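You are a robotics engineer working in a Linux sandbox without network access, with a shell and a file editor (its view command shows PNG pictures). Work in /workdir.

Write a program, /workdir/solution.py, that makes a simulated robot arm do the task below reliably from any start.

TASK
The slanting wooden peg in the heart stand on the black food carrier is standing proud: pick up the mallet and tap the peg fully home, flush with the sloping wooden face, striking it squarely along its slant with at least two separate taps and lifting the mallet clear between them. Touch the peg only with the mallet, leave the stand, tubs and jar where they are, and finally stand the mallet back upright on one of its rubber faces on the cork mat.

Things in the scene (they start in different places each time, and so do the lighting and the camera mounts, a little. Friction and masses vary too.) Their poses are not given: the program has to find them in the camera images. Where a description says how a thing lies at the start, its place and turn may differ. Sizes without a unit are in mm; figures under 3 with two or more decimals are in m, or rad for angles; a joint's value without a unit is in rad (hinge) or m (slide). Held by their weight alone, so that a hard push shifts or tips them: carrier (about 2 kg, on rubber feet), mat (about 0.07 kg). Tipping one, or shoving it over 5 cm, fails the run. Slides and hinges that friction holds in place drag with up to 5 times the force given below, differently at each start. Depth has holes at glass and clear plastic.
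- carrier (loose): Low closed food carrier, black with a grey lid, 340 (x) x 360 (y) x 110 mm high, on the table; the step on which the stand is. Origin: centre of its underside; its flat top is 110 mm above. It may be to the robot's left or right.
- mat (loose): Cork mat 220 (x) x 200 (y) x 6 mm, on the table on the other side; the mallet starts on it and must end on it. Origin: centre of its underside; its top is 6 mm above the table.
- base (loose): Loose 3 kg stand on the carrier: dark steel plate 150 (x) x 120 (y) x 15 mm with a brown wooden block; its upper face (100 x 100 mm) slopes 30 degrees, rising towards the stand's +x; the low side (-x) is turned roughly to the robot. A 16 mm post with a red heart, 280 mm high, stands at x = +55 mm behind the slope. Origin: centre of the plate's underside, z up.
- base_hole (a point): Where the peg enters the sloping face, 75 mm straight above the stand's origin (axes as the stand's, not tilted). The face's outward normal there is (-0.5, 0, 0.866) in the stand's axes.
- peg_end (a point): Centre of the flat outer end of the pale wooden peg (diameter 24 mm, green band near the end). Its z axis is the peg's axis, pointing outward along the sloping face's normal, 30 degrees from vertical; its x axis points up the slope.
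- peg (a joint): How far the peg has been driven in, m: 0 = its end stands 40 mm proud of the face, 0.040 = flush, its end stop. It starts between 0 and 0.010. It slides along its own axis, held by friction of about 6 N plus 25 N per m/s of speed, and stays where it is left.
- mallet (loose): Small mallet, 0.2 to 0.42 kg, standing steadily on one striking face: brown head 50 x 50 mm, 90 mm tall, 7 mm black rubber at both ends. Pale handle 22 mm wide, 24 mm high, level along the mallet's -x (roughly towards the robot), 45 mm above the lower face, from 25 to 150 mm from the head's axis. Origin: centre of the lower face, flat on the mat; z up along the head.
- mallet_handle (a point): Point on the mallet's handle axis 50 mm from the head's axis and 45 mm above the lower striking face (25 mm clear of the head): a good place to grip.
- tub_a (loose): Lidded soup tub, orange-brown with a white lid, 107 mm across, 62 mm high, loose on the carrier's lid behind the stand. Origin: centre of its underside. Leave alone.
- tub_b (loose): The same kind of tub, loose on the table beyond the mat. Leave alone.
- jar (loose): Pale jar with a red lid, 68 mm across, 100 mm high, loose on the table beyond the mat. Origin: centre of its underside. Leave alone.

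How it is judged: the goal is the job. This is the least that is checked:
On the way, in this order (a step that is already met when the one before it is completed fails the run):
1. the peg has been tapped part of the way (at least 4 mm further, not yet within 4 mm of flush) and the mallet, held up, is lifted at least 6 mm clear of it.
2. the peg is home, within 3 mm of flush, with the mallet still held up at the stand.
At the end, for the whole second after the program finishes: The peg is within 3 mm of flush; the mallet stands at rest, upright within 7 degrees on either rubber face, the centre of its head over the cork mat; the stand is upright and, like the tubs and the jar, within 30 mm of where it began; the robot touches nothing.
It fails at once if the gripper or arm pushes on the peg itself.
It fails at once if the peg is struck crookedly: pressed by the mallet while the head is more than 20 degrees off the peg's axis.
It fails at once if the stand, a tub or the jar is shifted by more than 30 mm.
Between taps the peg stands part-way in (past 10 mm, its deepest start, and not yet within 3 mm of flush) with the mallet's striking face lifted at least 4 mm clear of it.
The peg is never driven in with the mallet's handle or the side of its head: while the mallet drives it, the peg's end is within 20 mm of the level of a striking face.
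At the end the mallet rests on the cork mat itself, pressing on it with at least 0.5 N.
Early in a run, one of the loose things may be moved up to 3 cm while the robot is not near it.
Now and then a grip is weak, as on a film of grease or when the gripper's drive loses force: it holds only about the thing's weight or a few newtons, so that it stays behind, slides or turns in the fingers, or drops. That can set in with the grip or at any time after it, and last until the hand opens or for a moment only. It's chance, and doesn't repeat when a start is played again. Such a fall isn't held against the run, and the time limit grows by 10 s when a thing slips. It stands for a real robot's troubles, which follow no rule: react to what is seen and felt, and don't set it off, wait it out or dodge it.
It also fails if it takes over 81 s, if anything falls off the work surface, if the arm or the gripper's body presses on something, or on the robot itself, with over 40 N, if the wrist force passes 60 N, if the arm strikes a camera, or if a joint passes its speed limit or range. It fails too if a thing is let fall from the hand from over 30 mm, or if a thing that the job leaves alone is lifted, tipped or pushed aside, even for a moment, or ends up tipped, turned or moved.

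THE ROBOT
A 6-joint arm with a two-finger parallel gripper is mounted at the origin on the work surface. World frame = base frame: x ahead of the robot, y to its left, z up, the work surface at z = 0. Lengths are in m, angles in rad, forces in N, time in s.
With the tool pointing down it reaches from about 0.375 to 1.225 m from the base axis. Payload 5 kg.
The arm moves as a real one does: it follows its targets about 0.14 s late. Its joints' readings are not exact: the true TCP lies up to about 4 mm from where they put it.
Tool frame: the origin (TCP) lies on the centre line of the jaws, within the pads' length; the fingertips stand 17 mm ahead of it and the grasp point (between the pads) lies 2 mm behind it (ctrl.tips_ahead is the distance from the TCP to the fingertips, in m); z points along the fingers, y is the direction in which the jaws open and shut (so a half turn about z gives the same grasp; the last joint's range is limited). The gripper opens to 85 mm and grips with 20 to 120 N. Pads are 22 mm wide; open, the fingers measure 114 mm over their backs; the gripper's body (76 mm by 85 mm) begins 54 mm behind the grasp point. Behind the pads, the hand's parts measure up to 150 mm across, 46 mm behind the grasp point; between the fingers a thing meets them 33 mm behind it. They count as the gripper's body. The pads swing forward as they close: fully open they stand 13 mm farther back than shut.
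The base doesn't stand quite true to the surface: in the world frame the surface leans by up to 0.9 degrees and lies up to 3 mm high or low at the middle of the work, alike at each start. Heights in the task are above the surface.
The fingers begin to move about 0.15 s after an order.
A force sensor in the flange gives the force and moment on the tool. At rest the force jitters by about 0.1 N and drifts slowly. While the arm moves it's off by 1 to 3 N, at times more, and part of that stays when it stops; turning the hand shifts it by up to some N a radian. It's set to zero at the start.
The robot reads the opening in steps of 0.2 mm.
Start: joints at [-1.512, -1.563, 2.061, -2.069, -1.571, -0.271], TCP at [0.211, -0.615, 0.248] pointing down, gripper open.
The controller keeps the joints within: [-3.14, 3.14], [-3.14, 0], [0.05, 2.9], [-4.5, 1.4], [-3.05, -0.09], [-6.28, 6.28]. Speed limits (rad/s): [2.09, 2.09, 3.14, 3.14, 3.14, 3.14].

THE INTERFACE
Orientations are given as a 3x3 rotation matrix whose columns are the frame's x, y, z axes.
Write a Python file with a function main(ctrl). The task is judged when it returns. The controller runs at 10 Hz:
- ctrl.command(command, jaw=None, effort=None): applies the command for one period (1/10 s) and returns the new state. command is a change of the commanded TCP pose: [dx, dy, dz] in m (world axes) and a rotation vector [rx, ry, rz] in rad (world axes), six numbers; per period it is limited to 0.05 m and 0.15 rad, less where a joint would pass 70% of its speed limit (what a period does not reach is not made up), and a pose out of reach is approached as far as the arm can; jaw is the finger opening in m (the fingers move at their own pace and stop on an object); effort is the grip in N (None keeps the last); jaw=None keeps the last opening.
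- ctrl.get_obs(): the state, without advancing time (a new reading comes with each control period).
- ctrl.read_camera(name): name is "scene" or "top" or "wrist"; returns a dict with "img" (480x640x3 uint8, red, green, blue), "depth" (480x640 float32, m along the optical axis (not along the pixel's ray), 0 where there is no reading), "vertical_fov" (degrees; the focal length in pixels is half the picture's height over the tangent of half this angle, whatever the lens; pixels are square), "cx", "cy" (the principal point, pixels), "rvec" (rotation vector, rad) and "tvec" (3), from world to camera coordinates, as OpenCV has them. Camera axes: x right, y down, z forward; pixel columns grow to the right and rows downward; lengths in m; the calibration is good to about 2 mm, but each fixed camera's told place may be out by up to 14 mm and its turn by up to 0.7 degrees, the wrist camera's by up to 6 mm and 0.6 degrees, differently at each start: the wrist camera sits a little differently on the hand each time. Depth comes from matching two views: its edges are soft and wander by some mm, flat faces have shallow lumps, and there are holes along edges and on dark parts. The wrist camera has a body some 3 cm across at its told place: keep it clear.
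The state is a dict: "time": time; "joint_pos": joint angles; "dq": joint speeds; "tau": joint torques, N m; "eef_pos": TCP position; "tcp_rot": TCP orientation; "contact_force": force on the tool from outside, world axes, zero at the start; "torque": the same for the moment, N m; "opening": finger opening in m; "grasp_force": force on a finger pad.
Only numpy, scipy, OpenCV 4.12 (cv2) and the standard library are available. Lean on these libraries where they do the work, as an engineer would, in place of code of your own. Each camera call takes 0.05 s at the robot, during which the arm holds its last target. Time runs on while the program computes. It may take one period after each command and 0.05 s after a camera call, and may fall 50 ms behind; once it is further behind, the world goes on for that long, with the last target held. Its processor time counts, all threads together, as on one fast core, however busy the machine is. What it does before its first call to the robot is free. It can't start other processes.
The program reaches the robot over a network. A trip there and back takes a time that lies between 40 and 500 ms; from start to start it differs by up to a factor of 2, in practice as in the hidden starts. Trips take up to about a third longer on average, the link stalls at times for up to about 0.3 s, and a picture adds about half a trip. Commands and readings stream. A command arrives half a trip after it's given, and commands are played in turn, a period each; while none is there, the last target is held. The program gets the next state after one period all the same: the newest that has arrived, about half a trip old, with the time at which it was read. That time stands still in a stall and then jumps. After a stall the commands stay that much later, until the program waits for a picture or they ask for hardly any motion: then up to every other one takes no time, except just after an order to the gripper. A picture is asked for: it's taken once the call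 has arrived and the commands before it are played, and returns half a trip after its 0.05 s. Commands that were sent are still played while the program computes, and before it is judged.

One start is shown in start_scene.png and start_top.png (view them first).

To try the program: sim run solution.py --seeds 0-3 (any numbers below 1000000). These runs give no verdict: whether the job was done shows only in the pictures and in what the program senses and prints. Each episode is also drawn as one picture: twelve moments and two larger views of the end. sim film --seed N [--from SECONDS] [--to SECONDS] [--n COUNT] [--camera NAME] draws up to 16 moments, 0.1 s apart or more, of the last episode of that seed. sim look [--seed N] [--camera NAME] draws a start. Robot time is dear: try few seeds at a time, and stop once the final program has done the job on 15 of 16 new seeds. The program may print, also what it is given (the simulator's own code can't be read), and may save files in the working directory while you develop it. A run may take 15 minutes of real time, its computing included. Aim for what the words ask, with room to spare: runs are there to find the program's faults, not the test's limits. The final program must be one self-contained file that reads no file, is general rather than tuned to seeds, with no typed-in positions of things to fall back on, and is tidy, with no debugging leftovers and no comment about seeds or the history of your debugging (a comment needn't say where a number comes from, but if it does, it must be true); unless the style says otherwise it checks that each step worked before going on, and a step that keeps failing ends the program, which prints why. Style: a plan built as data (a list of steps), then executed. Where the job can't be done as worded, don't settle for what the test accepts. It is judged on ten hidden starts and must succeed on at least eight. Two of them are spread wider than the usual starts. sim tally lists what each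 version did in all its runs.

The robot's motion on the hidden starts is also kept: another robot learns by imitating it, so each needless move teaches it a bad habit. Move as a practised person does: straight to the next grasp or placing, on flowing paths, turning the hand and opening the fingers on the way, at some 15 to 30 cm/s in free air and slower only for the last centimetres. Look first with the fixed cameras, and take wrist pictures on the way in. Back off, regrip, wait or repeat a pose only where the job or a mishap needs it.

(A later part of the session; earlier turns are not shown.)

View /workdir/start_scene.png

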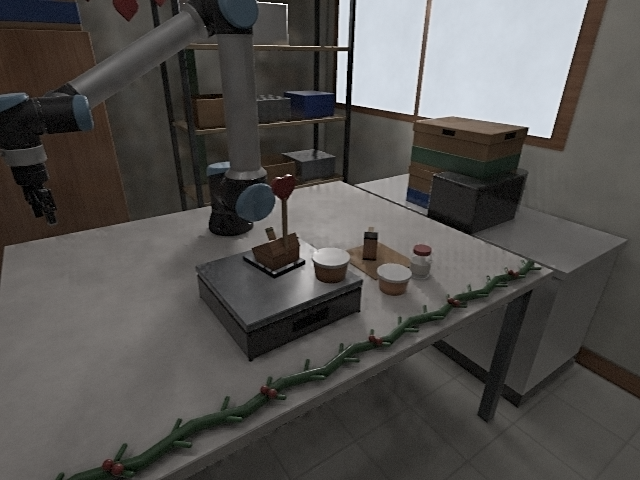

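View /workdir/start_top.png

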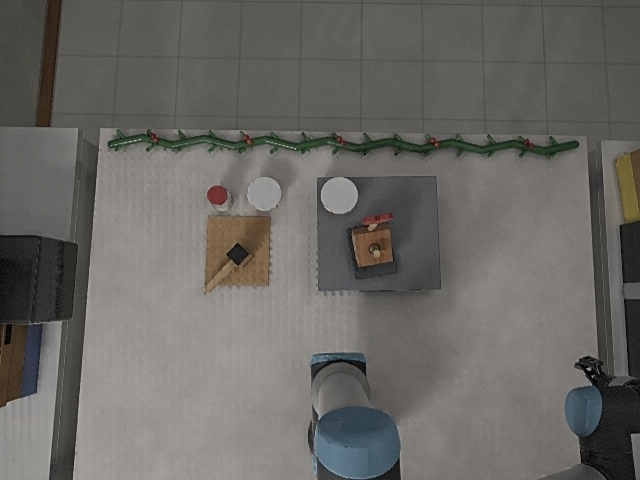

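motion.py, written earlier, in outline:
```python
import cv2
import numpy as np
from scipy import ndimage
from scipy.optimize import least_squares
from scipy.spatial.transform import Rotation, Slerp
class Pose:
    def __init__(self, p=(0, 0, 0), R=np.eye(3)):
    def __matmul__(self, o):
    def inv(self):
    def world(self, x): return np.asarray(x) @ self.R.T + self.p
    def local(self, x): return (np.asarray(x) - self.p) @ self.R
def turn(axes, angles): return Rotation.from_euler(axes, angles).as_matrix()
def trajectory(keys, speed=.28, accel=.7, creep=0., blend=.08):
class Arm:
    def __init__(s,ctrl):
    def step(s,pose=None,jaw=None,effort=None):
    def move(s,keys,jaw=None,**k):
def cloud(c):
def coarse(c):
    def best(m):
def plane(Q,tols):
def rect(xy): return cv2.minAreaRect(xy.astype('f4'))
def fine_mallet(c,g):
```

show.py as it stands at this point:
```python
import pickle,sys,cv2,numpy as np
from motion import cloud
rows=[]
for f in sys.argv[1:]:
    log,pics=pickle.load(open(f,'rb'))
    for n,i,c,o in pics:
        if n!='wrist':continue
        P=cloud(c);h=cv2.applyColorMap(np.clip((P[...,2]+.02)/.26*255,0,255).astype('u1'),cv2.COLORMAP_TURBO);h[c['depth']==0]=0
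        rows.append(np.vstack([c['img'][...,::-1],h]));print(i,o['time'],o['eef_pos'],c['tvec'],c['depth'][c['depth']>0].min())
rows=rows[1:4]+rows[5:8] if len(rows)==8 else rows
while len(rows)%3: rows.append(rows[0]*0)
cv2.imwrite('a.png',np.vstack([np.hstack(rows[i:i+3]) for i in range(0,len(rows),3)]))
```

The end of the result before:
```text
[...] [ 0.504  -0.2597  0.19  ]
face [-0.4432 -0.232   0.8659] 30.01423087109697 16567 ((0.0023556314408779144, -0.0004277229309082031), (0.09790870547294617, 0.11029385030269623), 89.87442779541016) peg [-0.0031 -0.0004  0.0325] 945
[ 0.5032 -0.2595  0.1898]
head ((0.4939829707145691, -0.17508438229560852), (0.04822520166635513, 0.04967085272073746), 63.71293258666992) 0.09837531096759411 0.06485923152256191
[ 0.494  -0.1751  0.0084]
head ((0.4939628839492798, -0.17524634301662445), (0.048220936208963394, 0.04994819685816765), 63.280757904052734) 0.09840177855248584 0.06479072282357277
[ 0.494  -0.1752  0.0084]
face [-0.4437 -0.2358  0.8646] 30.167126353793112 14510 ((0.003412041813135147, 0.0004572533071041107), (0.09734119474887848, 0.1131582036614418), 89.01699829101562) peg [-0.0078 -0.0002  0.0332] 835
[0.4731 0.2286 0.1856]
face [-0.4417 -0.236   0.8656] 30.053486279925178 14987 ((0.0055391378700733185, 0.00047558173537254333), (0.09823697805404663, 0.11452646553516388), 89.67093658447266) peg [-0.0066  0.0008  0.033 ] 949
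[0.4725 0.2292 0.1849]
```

```bash
cd /workdir; sim run x.py --seeds 0,1,2; cat > lg.py <<'E'
import pickle,sys,numpy as np
from motion import *
np.set_printoptions(precision=2,suppress=True,linewidth=200,floatmode='fixed',sign=' ')
log,pics=pickle.load(open(sys.argv[1],'rb'));a,b=int(sys.argv[2]),int(sys.argv[3])
p=pics[0][3]['eef_pos']+np.cumsum([l[0][:3] for l in log],0)
pi={i:n for n,i,_,_ in pics}
ref=np.array(eval(sys.argv[4])) if len(sys.argv)>4 else 0
for i,(c,j,o) in enumerate(log):
    if a<=i<b:
        R=o['tcp_rot'];print(i,'%.2f'%o['time'],'cmd %.1f act %.1f'%(-1e3*(p[i]-ref)@R[:,2],-1e3*(o['eef_pos']-ref)@R[:,2]),o['contact_force']@R,o['torque']@R,'%.1f %.0f'%(o['opening']*1e3,o['grasp_force']),pi.get(i+1,''))
E
```

```text
seed 0: ran (25.51 s, 0.05 s of it while the program computed)
  peaks (forces smoothed over 0.04 s; joint_speed as a share of its limit): {'wrist_N': 16.56, 'joint_speed': 0.41}
  printed:
    head ((0.4938999116420746, -0.17503392696380615), (0.0486554279923439, 0.0502760224044323), 63.24333572387695) 0.0983713367585097 0.0647784621966379
    face [-0.4399 -0.2331  0.8673] 29.857414832976456 14804 ((-0.0017234161496162415, 0.0006418414413928986), (0.10204445570707321, 0.0826585441827774), 86.86521911621094) peg [-0.0177  0.0013  0.033 ] 1160
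    [0.4729 0.2278 0.1858]
    data/rb_44633.pkl
seed 1: ran (29.48 s, 0.05 s of it while the program computed)
  peaks (forces smoothed over 0.04 s; joint_speed as a share of its limit): {'wrist_N': 28.29, 'joint_speed': 0.34}
  printed:
    head ((0.6233172416687012, 0.35880181193351746), (0.048412393778562546, 0.04813617095351219), 5.530910015106201) 0.09561231663847042 0.06217424343103463
    face [-0.4999 -0.0446  0.865 ] 30.122660637302218 14971 ((-0.009402921423316002, 0.0014948993921279907), (0.09564070403575897, 0.09398892521858215), 79.42923736572266) peg [-0.0015 -0.0077  0.0299] 1159
    [ 0.5408 -0.42    0.1876]
    data/rb_75465.pkl
seed 2: ran (25.06 s)
  peaks (forces smoothed over 0.04 s; joint_speed as a share of its limit): {'wrist_N': 29.38, 'joint_speed': 0.43}
  printed:
    head ((0.66867995262146, -0.12823186814785004), (0.04883880168199539, 0.0480932779610157), 2.887150526046753) 0.0962567285256097 0.06253733069008831
    face [-0.4924 -0.0978  0.8648] 30.13585298302557 13352 ((-0.0011074282228946686, 0.000408317893743515), (0.08513858169317245, 0.09924861788749695), 2.7034013271331787) peg [-0.0197 -0.0001  0.0386] 1043
    [0.5878 0.1746 0.1828]
    data/rb_30299.pkl
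seed 0 drawn, picture: /workdir/pics/film_11_0.png
seed 1 drawn, picture: /workdir/pics/film_11_1.png
seed 2 drawn, picture: /workdir/pics/film_11_2.png
3 run
```

```bash
cd /workdir; python3 lg.py data/rb_75465.pkl 45 230 [0.5408,-0.42,0.1876]; python3 lg.py data/rb_30299.pkl 75 190 [0.5878,0.1746,0.1828]; python3 show.py data/rb_75465.pkl
```

View /workdir/a.png

```text
45 4.88 cmd 22.3 act 96.1 [ 3.87 -9.29 -1.85] [ 0.15  0.06 -0.14] 60.1 0 
46 4.97 cmd 5.0 act 74.9 [ 3.03 -9.66 -1.60] [ 0.22  0.08 -0.15] 60.1 0 
47 5.08 cmd -5.2 act 50.0 [ 2.49 -9.41 -0.04] [ 0.14  0.05 -0.15] 60.1 0 
48 5.17 cmd -8.5 act 26.9 [ 2.64 -8.22  0.63] [ 0.07  0.02 -0.15] 60.1 0 
49 5.28 cmd -8.4 act 9.4 [ 3.78 -8.30  0.89] [ 0.05  0.02 -0.15] 60.1 0 wrist
50 5.70 cmd -11.7 act -8.5 [ 2.66 -8.79 -0.29] [ 0.04  0.02 -0.15] 60.1 0 
51 5.80 cmd -21.2 act -8.6 [ 2.59 -8.75 -0.53] [ 0.05  0.02 -0.15] 60.1 0 
52 5.90 cmd -37.1 act -9.3 [ 2.28 -9.41 -0.67] [ 0.06  0.02 -0.15] 60.1 0 
53 6.00 cmd -59.4 act -13.1 [ 1.87 -8.23 -1.23] [ 0.06  0.02 -0.15] 60.1 0 
54 6.10 cmd -85.5 act -22.3 [ 2.52 -9.63 -0.48] [ 0.09  0.01 -0.15] 60.1 0 
55 6.20 cmd -106.4 act -37.5 [  2.27 -10.34  -1.69] [ 0.07  0.03 -0.16] 60.1 0 
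56 6.30 cmd -120.8 act -58.5 [ 3.71 -8.98 -0.24] [ 0.04  0.03 -0.16] 60.1 0 
57 6.40 cmd -128.5 act -81.8 [ 3.36 -9.74 -0.46] [ 0.01  0.04 -0.17] 60.1 0 
58 6.50 cmd -132.3 act -102.1 [ 3.46 -8.25  0.55] [ 0.01  0.02 -0.16] 60.1 0 
59 6.60 cmd -136.1 act -116.9 [ 3.62 -8.97  0.96] [ 0.04  0.03 -0.15] 60.1 0 
60 6.70 cmd -138.8 act -126.0 [ 2.16 -8.02 -0.09] [ 0.04  0.03 -0.15] 60.1 0 
61 6.80 cmd -138.9 act -131.4 [ 3.92 -9.35  0.57] [ 0.04  0.03 -0.17] 60.1 0 
62 6.90 cmd -138.9 act -135.4 [ 3.65 -8.94  0.43] [ 0.04  0.03 -0.15] 60.1 0 
63 7.00 cmd -138.9 act -137.9 [ 4.30 -8.93 -0.42] [ 0.04  0.04 -0.17] 60.1 0 
64 7.10 cmd -138.9 act -138.7 [ 3.66 -8.43 -0.06] [ 0.05  0.03 -0.16] 51.8 0 
65 7.20 cmd -139.0 act -138.9 [ 3.36 -8.33 -0.18] [ 0.04  0.04 -0.15] 36.7 0 
66 7.30 cmd -138.9 act -138.9 [ 1.40  0.16 -3.76] [-2.23 -0.27  0.22] 21.9 34 
67 7.40 cmd -139.1 act -138.8 [ 2.26 -8.12 -5.61] [-0.20 -0.19 -0.16] 20.3 115 
68 7.50 cmd -139.1 act -138.8 [ 1.92 -8.31 -5.85] [-0.21 -0.20 -0.17] 20.3 115 
69 7.60 cmd -139.1 act -138.8 [ 2.05 -8.22 -5.78] [-0.21 -0.20 -0.16] 20.3 115 
70 7.70 cmd -139.1 act -138.8 [ 2.09 -7.98 -5.69] [-0.19 -0.20 -0.16] 20.3 115 wrist
71 8.12 cmd -135.6 act -138.8 [ 1.75 -8.03 -6.00] [-0.20 -0.20 -0.16] 20.3 115 
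72 8.22 cmd -125.1 act -138.8 [ 2.00 -8.27 -5.58] [-0.21 -0.20 -0.16] 20.3 115 
73 8.32 cmd -107.5 act -138.1 [ 3.00 -8.06  3.33] [ 0.03 -0.12 -0.15] 20.3 115 
74 8.42 cmd -82.7 act -134.0 [ 3.39 -9.25  4.13] [ 0.04 -0.15 -0.17] 20.3 115 
75 8.52 cmd -54.6 act -124.0 [ 2.76 -9.38  4.55] [ 0.04 -0.12 -0.16] 20.3 115 
76 8.62 cmd -26.6 act -107.3 [ 3.45 -9.55  5.54] [ 0.05 -0.12 -0.16] 20.3 115 
77 8.72 cmd 1.3 act -84.5 [ 3.23 -9.06  4.18] [ 0.04 -0.01 -0.17] 20.1 115 
78 8.82 cmd 29.0 act -58.0 [ 3.56 -7.97  3.72] [ 0.04 -0.07 -0.14] 19.9 120 
79 8.92 cmd 54.4 act -30.4 [ 2.16 -9.88  4.14] [ 0.05 -0.09 -0.16] 19.9 120 
80 9.02 cmd 72.3 act -2.5 [ 2.92 -7.93  4.24] [ 0.08 -0.08 -0.14] 19.9 120 
81 9.12 cmd 80.5 act 24.8 [ 3.74 -9.63  2.67] [ 0.18 -0.03 -0.16] 19.9 120 
82 9.22 cmd 81.9 act 49.3 [  4.32 -10.53   2.00] [ 0.24  0.01 -0.17] 19.9 120 
83 9.32 cmd 82.1 act 67.1 [  4.16 -10.19   1.77] [ 0.19 -0.01 -0.18] 19.9 121 
84 9.42 cmd 82.7 act 77.0 [ 3.22 -9.75  2.28] [ 0.09 -0.12 -0.16] 19.9 121 
85 9.52 cmd 83.7 act 81.0 [ 2.69 -9.73  2.60] [ 0.05 -0.19 -0.17] 19.9 121 
86 9.62 cmd 84.7 act 82.6 [ 2.48 -9.56  2.35] [ 0.05 -0.23 -0.16] 19.9 121 
87 9.72 cmd 85.9 act 83.8 [ 2.43 -8.91  2.29] [ 0.05 -0.26 -0.15] 19.9 121 
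88 9.82 cmd 87.3 act 85.0 [ 3.77 -9.03  2.17] [ 0.04 -0.31 -0.16] 19.9 121 
89 9.92 cmd 88.8 act 86.3 [ 2.48 -9.17  3.03] [ 0.06 -0.33 -0.16] 19.9 121 
90 10.02 cmd 90.5 act 87.8 [ 2.10 -9.84  3.01] [ 0.05 -0.37 -0.16] 19.9 121 
91 10.12 cmd 92.3 act 89.4 [ 2.47 -9.03  2.13] [ 0.06 -0.40 -0.17] 19.9 121 
92 10.22 cmd 94.3 act 91.2 [ 2.47 -8.07  1.86] [ 0.06 -0.44 -0.14] 19.9 121 
93 10.32 cmd 96.3 act 93.1 [ 2.37 -7.87  2.11] [ 0.05 -0.47 -0.15] 19.9 121 
94 10.42 cmd 98.5 act 95.1 [ 1.38 -9.33  2.85] [ 0.06 -0.50 -0.16] 19.9 121 
95 10.52 cmd 100.8 act 97.3 [ 1.81 -7.77  2.82] [ 0.06 -0.55 -0.16] 19.9 121 
96 10.62 cmd 103.2 act 99.6 [ 1.91 -8.71  2.49] [ 0.04 -0.55 -0.15] 19.9 121 
97 10.72 cmd 105.7 act 101.8 [ 1.03 -8.13  1.42] [ 0.05 -0.61 -0.13] 19.9 121 
98 10.82 cmd 108.2 act 104.3 [  0.19 -10.16   1.98] [ 0.06 -0.64 -0.17] 19.9 121 
99 10.92 cmd 110.9 act 106.8 [ 1.50 -9.47  1.96] [ 0.06 -0.68 -0.15] 19.9 121 
100 11.02 cmd 113.5 act 109.4 [ 0.53 -8.92  1.79] [ 0.06 -0.71 -0.16] 19.9 121 
101 11.12 cmd 116.3 act 112.0 [ 1.08 -8.54  1.57] [ 0.06 -0.74 -0.14] 19.9 121 
102 11.22 cmd 119.0 act 114.7 [ 0.39 -9.04  1.38] [ 0.06 -0.77 -0.13] 19.9 121 
103 11.32 cmd 121.7 act 117.5 [  0.47 -10.99   1.02] [ 0.06 -0.81 -0.15] 19.9 121 
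104 11.42 cmd 124.0 act 120.3 [ 0.80 -8.64  3.15] [ 0.05 -0.85 -0.14] 19.9 121 
105 11.52 cmd 125.9 act 123.0 [ 0.15 -7.46  1.76] [-0.01 -0.88 -0.13] 19.9 121 
106 11.62 cmd 127.4 act 125.4 [-1.64 -6.69  1.44] [-0.10 -0.93 -0.12] 19.9 121 
107 11.72 cmd 128.4 act 127.2 [ 0.01 -6.75  1.16] [-0.13 -0.96 -0.13] 19.9 121 wrist
108 12.14 cmd 128.5 act 129.1 [-0.20 -7.85  1.24] [ 0.02 -0.95 -0.13] 19.9 121 
109 12.24 cmd 125.6 act 129.1 [ 0.11 -7.84  1.01] [ 0.03 -0.96 -0.13] 19.9 121 
110 12.34 cmd 121.0 act 129.0 [ 0.14 -8.05  1.37] [ 0.07 -0.97 -0.12] 19.9 121 
111 12.44 cmd 115.1 act 128.7 [-0.38 -8.44  0.23] [ 0.14 -1.00 -0.14] 19.9 121 
112 12.54 cmd 108.5 act 127.6 [-0.99 -9.02  0.59] [ 0.16 -1.07 -0.12] 19.9 121 
113 12.64 cmd 104.3 act 125.4 [-0.44 -9.70  0.14] [ 0.17 -1.14 -0.14] 19.9 121 
114 12.74 cmd 98.4 act 122.1 [-0.81 -8.47 -0.85] [ 0.12 -1.23 -0.14] 19.9 121 
115 12.84 cmd 92.2 act 117.9 [ 0.02 -8.89  0.13] [-0.10 -1.34 -0.14] 19.9 121 
116 12.94 cmd 91.3 act 112.9 [-0.22 -9.02 -0.49] [-0.08 -1.53 -0.15] 19.9 121 
117 13.04 cmd 92.1 act 105.4 [-0.37 -8.16 -0.86] [-0.21 -1.51 -0.14] 19.9 121 wrist
118 13.46 cmd 89.2 act 92.3 [ 0.38 -9.27 -0.27] [ 0.03 -1.53 -0.14] 19.9 121 
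119 13.56 cmd 81.6 act 92.2 [ 0.28 -9.32 -0.35] [ 0.03 -1.53 -0.15] 19.9 121 
120 13.66 cmd 73.9 act 91.5 [ 0.29 -9.14 -0.62] [ 0.03 -1.53 -0.15] 19.9 121 
121 13.76 cmd 66.3 act 88.1 [-0.19 -9.29 -0.24] [ 0.03 -1.54 -0.15] 19.9 121 
122 13.86 cmd 63.0 act 82.3 [ -1.15 -11.95 -13.01] [ 0.76 -0.79 -0.29] 19.9 123 
123 13.96 cmd 63.0 act 75.1 [ -0.95 -12.49 -14.46] [ 0.91 -0.86 -0.32] 19.9 123 
124 14.06 cmd 63.0 act 68.6 [  0.16 -11.47 -12.70] [ 0.63 -0.61 -0.28] 19.9 123 
125 14.16 cmd 63.1 act 65.0 [  1.03 -10.87 -12.28] [ 0.48 -0.42 -0.24] 19.9 123 
126 14.26 cmd 65.6 act 63.8 [  1.10 -10.69 -11.94] [ 0.57 -0.40 -0.26] 19.9 123 
127 14.36 cmd 73.1 act 63.6 [  0.43 -11.07 -12.13] [ 0.62 -0.43 -0.28] 19.9 123 
128 14.46 cmd 80.6 act 64.0 [ 2.68 -9.62 -4.57] [ 0.07  0.01 -0.17] 19.9 122 
129 14.56 cmd 83.0 act 66.5 [-0.58 -9.87  1.23] [ 0.07 -1.58 -0.14] 19.9 121 
130 14.66 cmd 83.0 act 72.4 [-0.68 -8.80  0.87] [ 0.04 -1.55 -0.14] 19.9 121 wrist
131 15.08 cmd 80.4 act 82.7 [-0.76 -8.72  0.22] [ 0.04 -1.55 -0.13] 19.9 121 
132 15.18 cmd 73.9 act 82.8 [-0.80 -8.68  0.24] [ 0.02 -1.54 -0.14] 19.9 121 
133 15.28 cmd 67.0 act 82.2 [-1.18 -9.09  0.23] [ 0.03 -1.55 -0.14] 19.9 121 
134 15.38 cmd 60.2 act 79.4 [ 0.04 -8.25 -0.27] [ 0.03 -1.53 -0.14] 19.9 121 
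135 15.48 cmd 53.6 act 73.9 [-0.42 -8.53 -0.71] [ 0.03 -1.53 -0.13] 19.9 121 
136 15.58 cmd 51.0 act 67.5 [-1.40 -8.30 -0.01] [ 0.03 -1.55 -0.14] 19.9 121 
137 15.68 cmd 51.0 act 61.1 [ -1.39 -12.27 -12.81] [ 0.78 -0.88 -0.30] 19.9 123 
138 15.78 cmd 51.0 act 55.7 [ -1.61 -11.91 -13.03] [ 0.84 -0.90 -0.28] 19.9 123 
139 15.88 cmd 51.1 act 53.2 [  2.52 -12.39 -24.96] [ 1.12  1.30 -0.31] 19.9 124 
140 15.98 cmd 53.6 act 52.6 [  2.92 -13.21 -27.35] [ 1.38  1.64 -0.34] 19.9 125 
141 16.08 cmd 61.1 act 52.5 [  3.12 -13.05 -28.04] [ 1.44  1.72 -0.33] 19.9 125 
142 16.18 cmd 68.6 act 53.0 [  8.34 -10.99 -18.38] [ 0.61  2.83 -0.24] 19.9 124 
143 16.28 cmd 71.1 act 55.3 [ 0.77 -8.90 -0.77] [-0.10 -1.01 -0.14] 19.9 121 
144 16.38 cmd 71.0 act 60.5 [-0.55 -8.60  0.87] [ 0.05 -1.57 -0.12] 19.9 121 wrist
145 16.80 cmd 68.2 act 70.7 [-0.81 -8.89 -0.13] [ 0.03 -1.54 -0.13] 19.9 121 
146 16.90 cmd 61.1 act 70.8 [-0.58 -9.07 -0.02] [ 0.04 -1.54 -0.14] 19.9 121 
147 17.00 cmd 53.9 act 70.1 [-0.69 -8.97 -0.71] [ 0.02 -1.53 -0.14] 19.9 121 
148 17.10 cmd 46.9 act 67.1 [-0.77 -9.53 -0.44] [ 0.03 -1.53 -0.14] 19.9 121 
149 17.20 cmd 44.0 act 61.3 [-0.89 -9.53  0.23] [ 0.04 -1.54 -0.15] 19.9 121 
150 17.30 cmd 44.0 act 54.5 [ -5.70 -10.26 -14.09] [ 0.49 -2.23 -0.19] 19.9 123 
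151 17.40 cmd 44.1 act 49.5 [  0.35  -8.79 -18.45] [ 0.02  0.17 -0.12] 19.9 123 
152 17.50 cmd 44.1 act 46.2 [ -0.28  -8.72 -19.37] [-0.08  0.02 -0.14] 19.9 124 
153 17.60 cmd 46.6 act 45.5 [  1.93 -11.05 -23.26] [ 0.60  0.79 -0.25] 19.9 124 
154 17.70 cmd 54.1 act 45.3 [  1.57 -11.72 -23.48] [ 0.72  0.88 -0.28] 19.9 124 
155 17.80 cmd 61.6 act 45.8 [  6.96  -9.56 -15.09] [-0.01  2.00 -0.17] 19.9 124 
156 17.90 cmd 64.1 act 48.1 [-0.09 -8.87  0.72] [ 0.00 -1.51 -0.14] 19.9 121 
157 18.00 cmd 64.0 act 53.4 [-0.23 -8.93  0.44] [ 0.03 -1.55 -0.14] 19.9 121 wrist
158 18.43 cmd 61.7 act 63.7 [-0.49 -8.52 -0.13] [ 0.02 -1.53 -0.13] 19.9 121 
159 18.52 cmd 55.7 act 63.8 [-0.39 -8.52 -0.10] [ 0.02 -1.53 -0.14] 19.9 121 
160 18.62 cmd 49.3 act 63.3 [-0.70 -8.30  0.05] [ 0.03 -1.54 -0.13] 19.9 121 
161 18.73 cmd 43.3 act 60.8 [-0.47 -7.84 -0.13] [ 0.02 -1.53 -0.13] 19.9 121 
162 18.82 cmd 41.0 act 55.7 [ 0.12 -8.63 -0.56] [ 0.03 -1.53 -0.14] 19.9 121 
163 18.93 cmd 41.0 act 49.8 [-0.19 -8.82 -0.68] [ 0.02 -1.52 -0.13] 19.9 121 
164 19.02 cmd 41.0 act 45.1 [ -0.05 -11.57 -18.41] [ 0.79  0.13 -0.30] 19.9 124 
165 19.12 cmd 41.1 act 43.2 [  2.93 -12.17 -25.55] [ 1.18  1.63 -0.33] 19.9 125 
166 19.23 cmd 43.8 act 42.1 [ -0.49  -8.00 -16.83] [-0.24 -0.38 -0.12] 19.9 123 
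167 19.32 cmd 52.1 act 41.9 [ -0.23  -8.98 -17.57] [ 0.06 -0.24 -0.17] 19.9 124 
168 19.43 cmd 60.3 act 42.5 [ 4.62 -7.12 -8.92] [-0.46  0.64 -0.05] 19.9 123 
169 19.52 cmd 63.0 act 45.0 [-1.32 -8.21  1.92] [ 0.08 -1.61 -0.13] 19.9 121 
170 19.62 cmd 63.0 act 51.3 [-0.97 -8.98  0.40] [ 0.04 -1.53 -0.14] 19.9 121 wrist
171 20.05 cmd 60.5 act 62.7 [-0.75 -8.59  0.58] [ 0.04 -1.54 -0.13] 19.9 121 
172 20.15 cmd 53.9 act 62.8 [-0.88 -8.41  0.75] [ 0.03 -1.55 -0.13] 19.9 121 
173 20.25 cmd 47.1 act 62.2 [-0.78 -8.47  0.50] [ 0.02 -1.54 -0.13] 19.9 121 
174 20.35 cmd 40.6 act 59.4 [-0.66 -9.11 -0.09] [ 0.02 -1.53 -0.15] 19.9 121 
175 20.45 cmd 38.0 act 54.0 [-0.20 -8.68  0.59] [ 0.03 -1.53 -0.13] 19.9 121 
176 20.55 cmd 38.0 act 47.6 [-0.13 -8.54 -0.18] [ 0.03 -1.53 -0.14] 19.9 121 
177 20.65 cmd 38.0 act 42.2 [ -1.94 -10.33 -13.95] [ 0.55 -0.91 -0.24] 19.9 123 
178 20.75 cmd 38.1 act 40.0 [  1.74 -12.03 -22.47] [ 1.07  0.97 -0.31] 19.9 124 
179 20.85 cmd 41.2 act 39.4 [  2.23 -12.53 -24.22] [ 1.28  1.28 -0.33] 19.9 125 
180 20.95 cmd 50.6 act 39.3 [  2.31 -12.68 -24.54] [ 1.37  1.35 -0.32] 19.9 125 
181 21.05 cmd 60.0 act 39.9 [  7.06  -9.53 -14.92] [ 0.39  2.09 -0.23] 19.9 124 
182 21.15 cmd 63.0 act 42.8 [-1.14 -8.65  2.77] [ 0.05 -1.67 -0.14] 19.9 121 
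183 21.25 cmd 63.0 act 49.8 [-1.40 -8.94  1.38] [ 0.04 -1.55 -0.14] 19.9 121 wrist
184 21.68 cmd 66.1 act 62.7 [-0.24 -8.93  0.32] [ 0.02 -1.54 -0.14] 19.9 121 
185 21.77 cmd 75.2 act 62.8 [-0.16 -8.86  0.49] [ 0.03 -1.54 -0.14] 19.9 121 
186 21.88 cmd 90.2 act 63.5 [-0.20 -8.76  0.52] [ 0.03 -1.54 -0.14] 19.9 121 
187 21.98 cmd 104.7 act 67.1 [-1.76 -8.32  1.98] [ 0.04 -1.56 -0.14] 19.9 121 
188 22.07 cmd 115.6 act 75.8 [ 0.36 -8.76  1.72] [ 0.00 -1.54 -0.14] 19.9 121 
189 22.18 cmd 125.4 act 88.8 [-0.70 -8.05  1.04] [-0.20 -1.49 -0.13] 19.9 121 
190 22.27 cmd 132.2 act 101.1 [ 0.83 -6.87 -0.15] [-0.17 -1.50 -0.13] 19.9 121 
191 22.38 cmd 135.7 act 110.1 [-0.42 -6.65  0.21] [-0.11 -1.34 -0.12] 19.9 121 
192 22.48 cmd 136.2 act 117.2 [ 0.80 -8.62  0.68] [ 0.04 -1.23 -0.14] 19.9 121 
193 22.57 cmd 134.5 act 122.5 [  0.17 -10.03   0.70] [ 0.13 -1.14 -0.14] 19.9 121 
194 22.68 cmd 132.2 act 126.0 [ 0.12 -8.64  0.79] [ 0.15 -1.08 -0.13] 19.9 121 wrist
195 23.10 cmd 129.3 act 129.1 [-0.61 -8.49  0.68] [ 0.03 -0.95 -0.14] 19.9 121 
196 23.20 cmd 128.8 act 129.1 [-0.41 -8.59  0.71] [ 0.03 -0.94 -0.14] 19.9 121 
197 23.30 cmd 128.0 act 129.1 [-0.22 -7.84  0.48] [-0.04 -0.95 -0.13] 19.9 121 
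198 23.40 cmd 126.6 act 128.6 [-0.47 -6.48  1.61] [-0.10 -0.98 -0.11] 19.9 121 
199 23.50 cmd 124.8 act 127.6 [-0.60 -6.68  1.71] [-0.12 -0.95 -0.12] 19.9 121 
200 23.60 cmd 122.7 act 125.9 [-0.41 -6.17  0.96] [-0.14 -0.93 -0.11] 19.9 121 
201 23.70 cmd 120.1 act 123.6 [ 0.00 -7.87  1.41] [-0.07 -0.88 -0.12] 19.9 121 
202 23.80 cmd 117.4 act 120.9 [ 0.50 -6.61  1.82] [ 0.01 -0.86 -0.13] 19.9 121 
203 23.90 cmd 114.7 act 118.1 [ 0.14 -7.73  1.33] [ 0.04 -0.83 -0.13] 19.9 121 
204 24.00 cmd 112.0 act 115.4 [ 0.99 -8.78  1.91] [ 0.04 -0.79 -0.12] 19.9 121 
205 24.10 cmd 109.3 act 112.7 [-0.18 -7.47  1.01] [ 0.04 -0.74 -0.12] 19.9 121 
206 24.20 cmd 106.7 act 110.0 [ 0.45 -7.40  1.46] [ 0.05 -0.73 -0.13] 19.9 121 
207 24.30 cmd 104.2 act 107.4 [ 1.27 -7.12  2.03] [ 0.05 -0.69 -0.14] 19.9 121 
208 24.40 cmd 101.7 act 104.9 [ 0.84 -7.81  2.65] [ 0.06 -0.66 -0.13] 19.9 121 
209 24.50 cmd 99.3 act 102.4 [ 2.63 -8.00  2.70] [ 0.04 -0.62 -0.14] 19.9 121 
210 24.60 cmd 97.0 act 100.1 [ 0.55 -7.84  2.54] [ 0.05 -0.59 -0.13] 19.9 121 
211 24.70 cmd 94.8 act 97.8 [ 1.32 -9.20  2.68] [ 0.05 -0.55 -0.14] 19.9 121 
212 24.80 cmd 92.7 act 95.6 [ 1.83 -8.54  3.12] [ 0.04 -0.52 -0.13] 19.9 121 
213 24.90 cmd 90.7 act 93.6 [ 1.99 -8.39  3.26] [ 0.04 -0.48 -0.15] 19.9 121 
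214 25.00 cmd 88.9 act 91.6 [ 2.74 -8.19  2.99] [ 0.04 -0.45 -0.15] 19.9 121 
215 25.10 cmd 87.2 act 89.8 [ 3.34 -8.35  2.27] [ 0.05 -0.42 -0.15] 19.9 121 
216 25.20 cmd 85.7 act 88.2 [ 2.60 -8.50  2.30] [ 0.05 -0.37 -0.15] 19.9 121 
217 25.30 cmd 84.3 act 86.7 [ 2.54 -8.49  2.62] [ 0.04 -0.34 -0.14] 19.9 121 
218 25.40 cmd 83.1 act 85.3 [ 2.26 -8.36  2.09] [ 0.05 -0.31 -0.13] 19.9 121 
219 25.50 cmd 80.9 act 84.1 [ 2.29 -8.31  3.93] [ 0.05 -0.29 -0.14] 19.9 121 
220 25.60 cmd 72.6 act 83.1 [ 2.51 -8.08  2.97] [ 0.04 -0.24 -0.15] 19.9 121 
221 25.70 cmd 54.7 act 82.0 [ 4.29 -8.06  3.23] [ 0.04 -0.20 -0.17] 19.9 121 
222 25.80 cmd 29.4 act 79.1 [ 2.50 -8.94  2.86] [ 0.06 -0.17 -0.16] 19.9 121 
223 25.90 cmd 1.7 act 70.8 [  4.67 -10.08   2.06] [ 0.13 -0.04 -0.17] 19.9 121 
224 26.00 cmd -26.1 act 54.4 [  3.48 -10.11   1.15] [ 0.22 -0.00 -0.16] 19.9 121 
225 26.10 cmd -53.8 act 31.2 [  5.27 -10.47   2.73] [ 0.23 -0.03 -0.17] 19.9 121 
226 26.20 cmd -79.7 act 4.7 [  4.48 -10.33   2.77] [ 0.15 -0.05 -0.17] 19.9 121 
227 26.30 cmd -98.9 act -22.9 [ 3.90 -8.59  2.90] [ 0.07 -0.08 -0.16] 19.9 121 
228 26.40 cmd -111.3 act -50.3 [ 2.91 -8.59  4.01] [ 0.05 -0.10 -0.15] 19.9 121 
229 26.50 cmd -116.9 act -75.3 [ 3.95 -9.10  4.97] [ 0.04 -0.11 -0.16] 19.9 121 
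75 8.21 cmd -52.7 act -108.0 [-0.77 -3.01  4.36] [-0.03 -0.11  0.01] 20.3 117 
76 8.31 cmd -25.4 act -87.5 [-0.37 -3.09  4.82] [-0.01 -0.10  0.01] 20.3 117 
77 8.41 cmd 1.9 act -62.4 [ 0.79 -2.61  3.23] [-0.03 -0.09  0.00] 20.3 117 
78 8.51 cmd 29.0 act -35.7 [-0.48 -2.96  3.30] [-0.03 -0.09  0.01] 20.3 117 
79 8.61 cmd 54.7 act -8.5 [-0.03 -2.14  3.42] [-0.06 -0.08  0.02] 20.3 117 
80 8.71 cmd 74.5 act 18.6 [ 0.61 -1.57  4.09] [-0.15 -0.03  0.03] 20.3 117 
81 8.81 cmd 85.2 act 44.3 [ 0.72 -0.62  1.68] [-0.23  0.05  0.01] 20.3 117 
82 8.91 cmd 89.2 act 66.0 [ 0.22 -1.03  1.35] [-0.20  0.04  0.02] 20.3 117 
83 9.01 cmd 91.7 act 80.9 [-1.26 -2.25  0.88] [-0.13 -0.14  0.01] 20.3 117 
84 9.11 cmd 95.1 act 89.4 [-1.11 -2.00  2.08] [-0.05 -0.29  0.02] 20.3 117 
85 9.21 cmd 99.0 act 94.3 [ 0.16 -2.36  3.69] [-0.05 -0.38  0.01] 20.3 117 
86 9.31 cmd 103.5 act 98.5 [-0.21 -2.73  2.28] [-0.04 -0.48  0.02] 20.3 117 
87 9.41 cmd 108.5 act 102.8 [-0.40 -3.22  1.39] [-0.05 -0.55  0.01] 20.3 117 
88 9.51 cmd 113.5 act 107.6 [-1.71 -1.42  2.65] [-0.04 -0.63  0.02] 20.3 117 
89 9.61 cmd 118.1 act 112.8 [-0.76 -2.36  1.85] [ 0.02 -0.75  0.00] 20.3 117 
90 9.71 cmd 121.9 act 117.7 [-0.28 -2.37  1.90] [ 0.09 -0.86 -0.00] 20.3 117 
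91 9.81 cmd 124.4 act 121.7 [-1.83 -3.55  2.33] [ 0.12 -0.92  0.01] 20.3 117 
92 9.91 cmd 125.7 act 124.5 [-1.69 -2.82  2.12] [ 0.16 -0.94  0.00] 20.3 117 wrist
93 10.22 cmd 125.8 act 126.4 [-0.95 -2.55  2.50] [-0.02 -0.90  0.02] 20.3 117 
94 10.32 cmd 123.4 act 126.5 [-0.77 -2.04  2.55] [-0.06 -0.90  0.02] 20.3 117 
95 10.43 cmd 120.0 act 126.6 [-1.15 -1.87  1.75] [-0.12 -0.91  0.01] 20.3 117 
96 10.53 cmd 115.9 act 126.4 [-1.21 -2.23  1.41] [-0.15 -0.97  0.02] 20.3 117 
97 10.62 cmd 112.8 act 125.7 [-0.59 -2.21  1.59] [-0.13 -1.07  0.02] 20.3 117 
98 10.72 cmd 106.9 act 124.2 [-1.78 -3.65  1.32] [-0.01 -1.20  0.03] 20.3 117 
99 10.82 cmd 101.6 act 120.9 [-3.20 -2.83  0.32] [ 0.04 -1.44  0.03] 20.3 117 
100 10.93 cmd 100.2 act 114.3 [-1.97 -3.16  0.64] [ 0.13 -1.42  0.02] 20.3 117 
101 11.03 cmd 100.6 act 106.9 [-1.98 -3.06  0.68] [ 0.02 -1.45  0.02] 20.3 117 wrist
102 11.34 cmd 97.4 act 100.7 [-1.79 -3.02  0.33] [-0.06 -1.45  0.01] 20.3 117 
103 11.44 cmd 89.7 act 100.2 [-2.15 -2.61 -0.20] [-0.06 -1.45  0.02] 20.3 117 
104 11.54 cmd 81.9 act 97.6 [-2.06 -2.76 -0.21] [-0.05 -1.45  0.02] 20.3 117 
105 11.64 cmd 74.0 act 91.8 [-2.07 -3.04  0.79] [-0.05 -1.46  0.02] 20.3 117 
106 11.74 cmd 66.3 act 84.4 [-1.09 -3.89  0.38] [-0.05 -1.46  0.01] 20.3 117 
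107 11.84 cmd 62.9 act 76.8 [-6.60 -3.33 -9.45] [ 0.17 -2.52 -0.03] 20.3 119 
108 11.94 cmd 62.9 act 69.6 [-5.20 -3.47 -9.22] [ 0.31 -2.19 -0.04] 20.3 119 
109 12.04 cmd 62.9 act 65.0 [-4.49 -3.79 -7.80] [ 0.39 -1.95 -0.07] 20.3 119 
110 12.14 cmd 62.9 act 63.4 [-5.12 -4.49 -7.39] [ 0.37 -1.97 -0.04] 20.3 118 
111 12.24 cmd 65.4 act 63.1 [-4.84 -4.19 -7.53] [ 0.36 -1.98 -0.05] 20.3 118 
112 12.34 cmd 72.9 act 63.2 [-0.70 -4.00 -0.29] [ 0.34 -1.12 -0.03] 20.3 118 
113 12.44 cmd 80.4 act 65.2 [-1.30 -2.91  2.12] [-0.05 -1.48  0.01] 20.3 117 
114 12.54 cmd 82.9 act 70.6 [-2.03 -3.04  1.66] [-0.04 -1.46  0.02] 20.3 117 
115 12.64 cmd 82.9 act 77.1 [-1.87 -2.69 -0.31] [-0.05 -1.45  0.02] 20.3 117 wrist
116 12.96 cmd 80.4 act 82.7 [-1.59 -2.91  1.27] [-0.05 -1.45  0.02] 20.3 117 
117 13.06 cmd 73.8 act 82.4 [-1.65 -2.94  1.21] [-0.03 -1.45  0.02] 20.3 117 
118 13.16 cmd 66.9 act 80.4 [-1.79 -2.81  0.04] [-0.05 -1.45  0.02] 20.3 117 
119 13.26 cmd 60.1 act 75.5 [-1.59 -4.23 -0.11] [-0.07 -1.46  0.02] 20.3 117 
120 13.36 cmd 53.5 act 69.1 [-1.78 -3.10  0.76] [-0.06 -1.47  0.02] 20.3 117 
121 13.46 cmd 50.9 act 62.4 [-7.51 -2.54 -9.81] [-0.03 -2.74 -0.02] 20.3 118 
122 13.56 cmd 50.9 act 56.3 [-5.81 -3.87 -8.59] [ 0.21 -2.23 -0.03] 20.3 118 
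123 13.66 cmd 50.9 act 52.6 [-4.18 -4.15 -7.46] [ 0.27 -2.06 -0.05] 20.3 118 
124 13.76 cmd 50.9 act 51.4 [-4.91 -3.51 -7.23] [ 0.25 -2.06 -0.03] 20.3 118 
125 13.86 cmd 53.4 act 51.0 [-4.79 -3.20 -7.20] [ 0.25 -2.08 -0.04] 20.3 118 
126 13.96 cmd 60.9 act 51.2 [-0.76 -4.46  0.23] [ 0.28 -1.20 -0.03] 20.3 118 
127 14.06 cmd 68.4 act 53.2 [-1.57 -2.83  2.14] [-0.03 -1.46  0.03] 20.3 117 
128 14.16 cmd 70.9 act 58.7 [-0.19 -2.37  1.80] [-0.03 -1.47  0.01] 20.3 117 
129 14.26 cmd 70.9 act 65.1 [-1.85 -3.08  1.05] [-0.03 -1.45  0.04] 20.3 117 wrist
130 14.58 cmd 68.1 act 70.7 [-1.62 -3.45  1.43] [-0.04 -1.46  0.01] 20.3 117 
131 14.68 cmd 61.0 act 70.4 [-1.60 -3.08  1.21] [-0.03 -1.45  0.02] 20.3 117 
132 14.78 cmd 53.8 act 68.1 [-2.46 -3.42  0.14] [-0.05 -1.45  0.03] 20.3 117 
133 14.88 cmd 46.8 act 62.9 [-1.81 -3.32  0.71] [-0.06 -1.45  0.02] 20.3 117 
134 14.98 cmd 43.9 act 56.2 [-2.48 -3.48 -0.08] [-0.07 -1.45  0.04] 20.3 117 
135 15.08 cmd 43.9 act 49.7 [-6.80 -3.65 -9.17] [ 0.03 -2.34  0.00] 20.3 118 
136 15.18 cmd 43.9 act 45.7 [-5.80 -3.49 -8.96] [ 0.07 -2.17 -0.01] 20.3 118 
137 15.28 cmd 43.9 act 44.4 [-5.38 -3.42 -8.08] [ 0.06 -2.17 -0.00] 20.3 118 
138 15.38 cmd 46.4 act 44.0 [-5.03 -3.65 -7.77] [ 0.06 -2.21 -0.02] 20.3 118 
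139 15.48 cmd 53.9 act 44.2 [-0.73 -3.98 -1.29] [ 0.13 -1.31 -0.01] 20.3 118 
140 15.58 cmd 61.4 act 46.2 [-1.93 -3.55  1.59] [-0.06 -1.47  0.02] 20.3 117 
141 15.68 cmd 63.9 act 51.7 [-0.96 -2.83  1.69] [-0.04 -1.46  0.01] 20.3 117 
142 15.78 cmd 63.9 act 58.1 [-1.69 -3.72  0.28] [-0.05 -1.44  0.02] 20.3 117 wrist
143 16.10 cmd 61.7 act 63.7 [-1.54 -3.49  0.37] [-0.06 -1.46  0.02] 20.3 117 
144 16.20 cmd 55.6 act 63.5 [-1.25 -3.34  0.31] [-0.05 -1.46  0.02] 20.3 117 
145 16.30 cmd 49.2 act 61.6 [-1.17 -3.31  0.42] [-0.05 -1.45  0.03] 20.3 117 
146 16.40 cmd 43.2 act 57.2 [-1.38 -2.77  1.19] [-0.04 -1.44  0.02] 20.3 117 
147 16.50 cmd 40.9 act 51.3 [-1.18 -2.86  1.34] [-0.05 -1.46  0.01] 20.3 117 
148 16.60 cmd 40.9 act 45.7 [-2.30 -3.31  0.60] [-0.06 -1.46  0.03] 20.3 117 
149 16.70 cmd 40.9 act 42.3 [ -6.57  -2.44 -15.71] [ 0.08 -2.16  0.03] 20.3 120 
150 16.80 cmd 41.0 act 41.7 [ -4.78  -3.31 -18.72] [ 0.46 -1.53  0.03] 20.3 120 
151 16.90 cmd 43.8 act 41.5 [ -4.68  -3.31 -20.03] [ 0.49 -1.51  0.03] 20.3 120 
152 17.00 cmd 52.0 act 41.7 [ 1.19 -3.75 -5.43] [ 0.50 -0.11  0.05] 20.3 118 
153 17.10 cmd 60.2 act 43.6 [-1.79 -4.01  2.22] [-0.06 -1.51  0.02] 20.3 117 
154 17.20 cmd 62.9 act 49.5 [-2.26 -3.33  1.81] [-0.04 -1.47  0.03] 20.3 117 
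155 17.30 cmd 62.9 act 56.5 [-1.63 -3.21  0.72] [-0.03 -1.44  0.02] 20.3 117 wrist
156 17.62 cmd 60.4 act 62.7 [-1.78 -2.80  1.78] [-0.02 -1.46  0.02] 20.3 117 
157 17.72 cmd 53.8 act 62.5 [-1.81 -2.87  1.46] [-0.02 -1.45  0.02] 20.3 117 
158 17.82 cmd 47.0 act 60.4 [-1.64 -3.06  0.59] [-0.05 -1.46  0.02] 20.3 117 
159 17.92 cmd 40.5 act 55.5 [-1.74 -2.40  0.71] [-0.03 -1.46  0.01] 20.3 117 
160 18.02 cmd 37.9 act 49.2 [-1.65 -1.77  0.09] [-0.04 -1.45  0.02] 20.3 117 
161 18.12 cmd 37.9 act 43.2 [-1.51 -3.77  1.51] [-0.06 -1.46  0.02] 20.3 117 
162 18.22 cmd 38.0 act 40.1 [ -0.95  -4.41 -25.72] [ 0.66 -0.56  0.06] 20.3 121 
163 18.32 cmd 38.1 act 39.4 [ -0.75  -5.05 -29.84] [ 0.72 -0.25  0.08] 20.3 122 
164 18.42 cmd 41.3 act 39.2 [ -1.42  -4.91 -31.25] [ 0.74 -0.22  0.09] 20.3 122 
165 18.52 cmd 50.6 act 39.5 [  7.16  -6.44 -11.68] [ 0.88  1.83  0.08] 20.3 119 
166 18.62 cmd 59.8 act 41.2 [-2.82 -3.52  2.15] [-0.04 -1.56  0.03] 20.3 117 
167 18.72 cmd 62.9 act 47.7 [-2.14 -3.46  2.16] [-0.04 -1.46  0.03] 20.3 117 
168 18.82 cmd 62.9 act 55.7 [-1.00 -3.70  0.54] [-0.06 -1.45  0.01] 20.3 117 wrist
169 19.13 cmd 66.4 act 62.7 [-2.17 -3.59  1.46] [-0.05 -1.45  0.03] 20.3 117 
170 19.23 cmd 76.6 act 63.1 [-1.76 -3.23  2.01] [-0.04 -1.45  0.02] 20.3 117 
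171 19.33 cmd 93.5 act 66.1 [-2.00 -2.81  2.63] [-0.04 -1.47  0.03] 20.3 117 
172 19.43 cmd 110.9 act 74.3 [-1.77 -4.20  3.17] [-0.01 -1.46  0.03] 20.3 117 
173 19.53 cmd 125.0 act 87.6 [-2.54 -4.17  1.81] [ 0.14 -1.47  0.03] 20.3 117 
174 19.63 cmd 133.2 act 101.4 [-2.20 -3.57  1.28] [ 0.11 -1.43  0.02] 20.3 117 
175 19.73 cmd 135.2 act 112.1 [-1.35 -2.95  0.82] [-0.03 -1.19  0.02] 20.3 117 
176 19.83 cmd 132.7 act 119.6 [-1.49 -2.02  0.97] [-0.14 -1.06  0.02] 20.3 117 
177 19.93 cmd 129.4 act 124.0 [-0.78 -2.25  1.54] [-0.17 -0.97  0.01] 20.3 117 wrist
178 20.25 cmd 126.3 act 126.5 [-1.22 -3.49  2.23] [-0.04 -0.90  0.02] 20.3 117 
179 20.35 cmd 125.0 act 126.3 [-1.67 -3.43  2.29] [ 0.02 -0.93  0.01] 20.3 117 
180 20.45 cmd 122.6 act 125.6 [-1.46 -4.03  1.50] [ 0.09 -0.94  0.02] 20.3 117 
181 20.55 cmd 119.0 act 123.8 [-1.30 -4.77  2.11] [ 0.12 -0.95  0.01] 20.3 117 
182 20.65 cmd 114.4 act 120.6 [-1.33 -6.07  1.72] [ 0.12 -0.91  0.00] 20.3 117 
183 20.75 cmd 109.5 act 116.2 [-0.78 -5.13  1.78] [ 0.08 -0.83  0.01] 20.3 117 
184 20.85 cmd 104.6 act 111.2 [-1.09 -3.19  2.16] [ 0.00 -0.71  0.01] 20.3 117 
185 20.95 cmd 100.0 act 106.2 [-0.78 -2.75  2.37] [-0.03 -0.63  0.03] 20.3 117 
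186 21.05 cmd 96.0 act 101.6 [-0.93 -4.30  1.51] [-0.04 -0.53  0.02] 20.3 117 
187 21.15 cmd 89.8 act 97.4 [-2.00 -2.31  2.05] [-0.05 -0.46  0.03] 20.3 117 
188 21.25 cmd 76.8 act 93.6 [-1.88 -4.32  2.04] [-0.07 -0.36  0.02] 20.3 117 
189 21.35 cmd 55.4 act 88.0 [-0.42 -3.01  1.30] [-0.06 -0.25  0.01] 20.3 117 
50 5.6 [0.56775718 0.37137523 0.17925449] [0.33714378 0.53368562 0.49368448] 0.061414007
71 8.0167 [0.57381174 0.35399516 0.04890915] [0.28336501 0.59811043 0.37436352] 0.061196577
108 12.0417 [ 0.40003311 -0.32943259  0.27595892] [-0.28424867  0.47419527  0.42475279] 0.061287142
118 13.3583 [ 0.45115636 -0.42767771  0.24235318] [-0.47840819  0.49034945  0.29478779] 0.061193977
131 14.9833 [ 0.45622888 -0.42739239  0.23386458] [-0.47950189  0.49439035  0.2818295 ] 0.060879078
145 16.7 [ 0.46224252 -0.42685438  0.22347017] [-0.47949951  0.49805116  0.27040412] 0.0610071
158 18.325 [ 0.46572337 -0.42654316  0.21743711] [-0.47949789  0.50018675  0.26373907] 0.061027672
171 19.95 [ 0.46623357 -0.42650048  0.21655688] [-0.47951674  0.50054696  0.26262491] 0.060759366
184 21.575 [ 0.46625526 -0.42650178  0.21653201] [-0.47954648  0.5006293   0.26238211] 0.061350092
195 23.0 [ 0.40016126 -0.33003568  0.27597362] [-0.29039605  0.47569703  0.42182288] 0.061144043
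```

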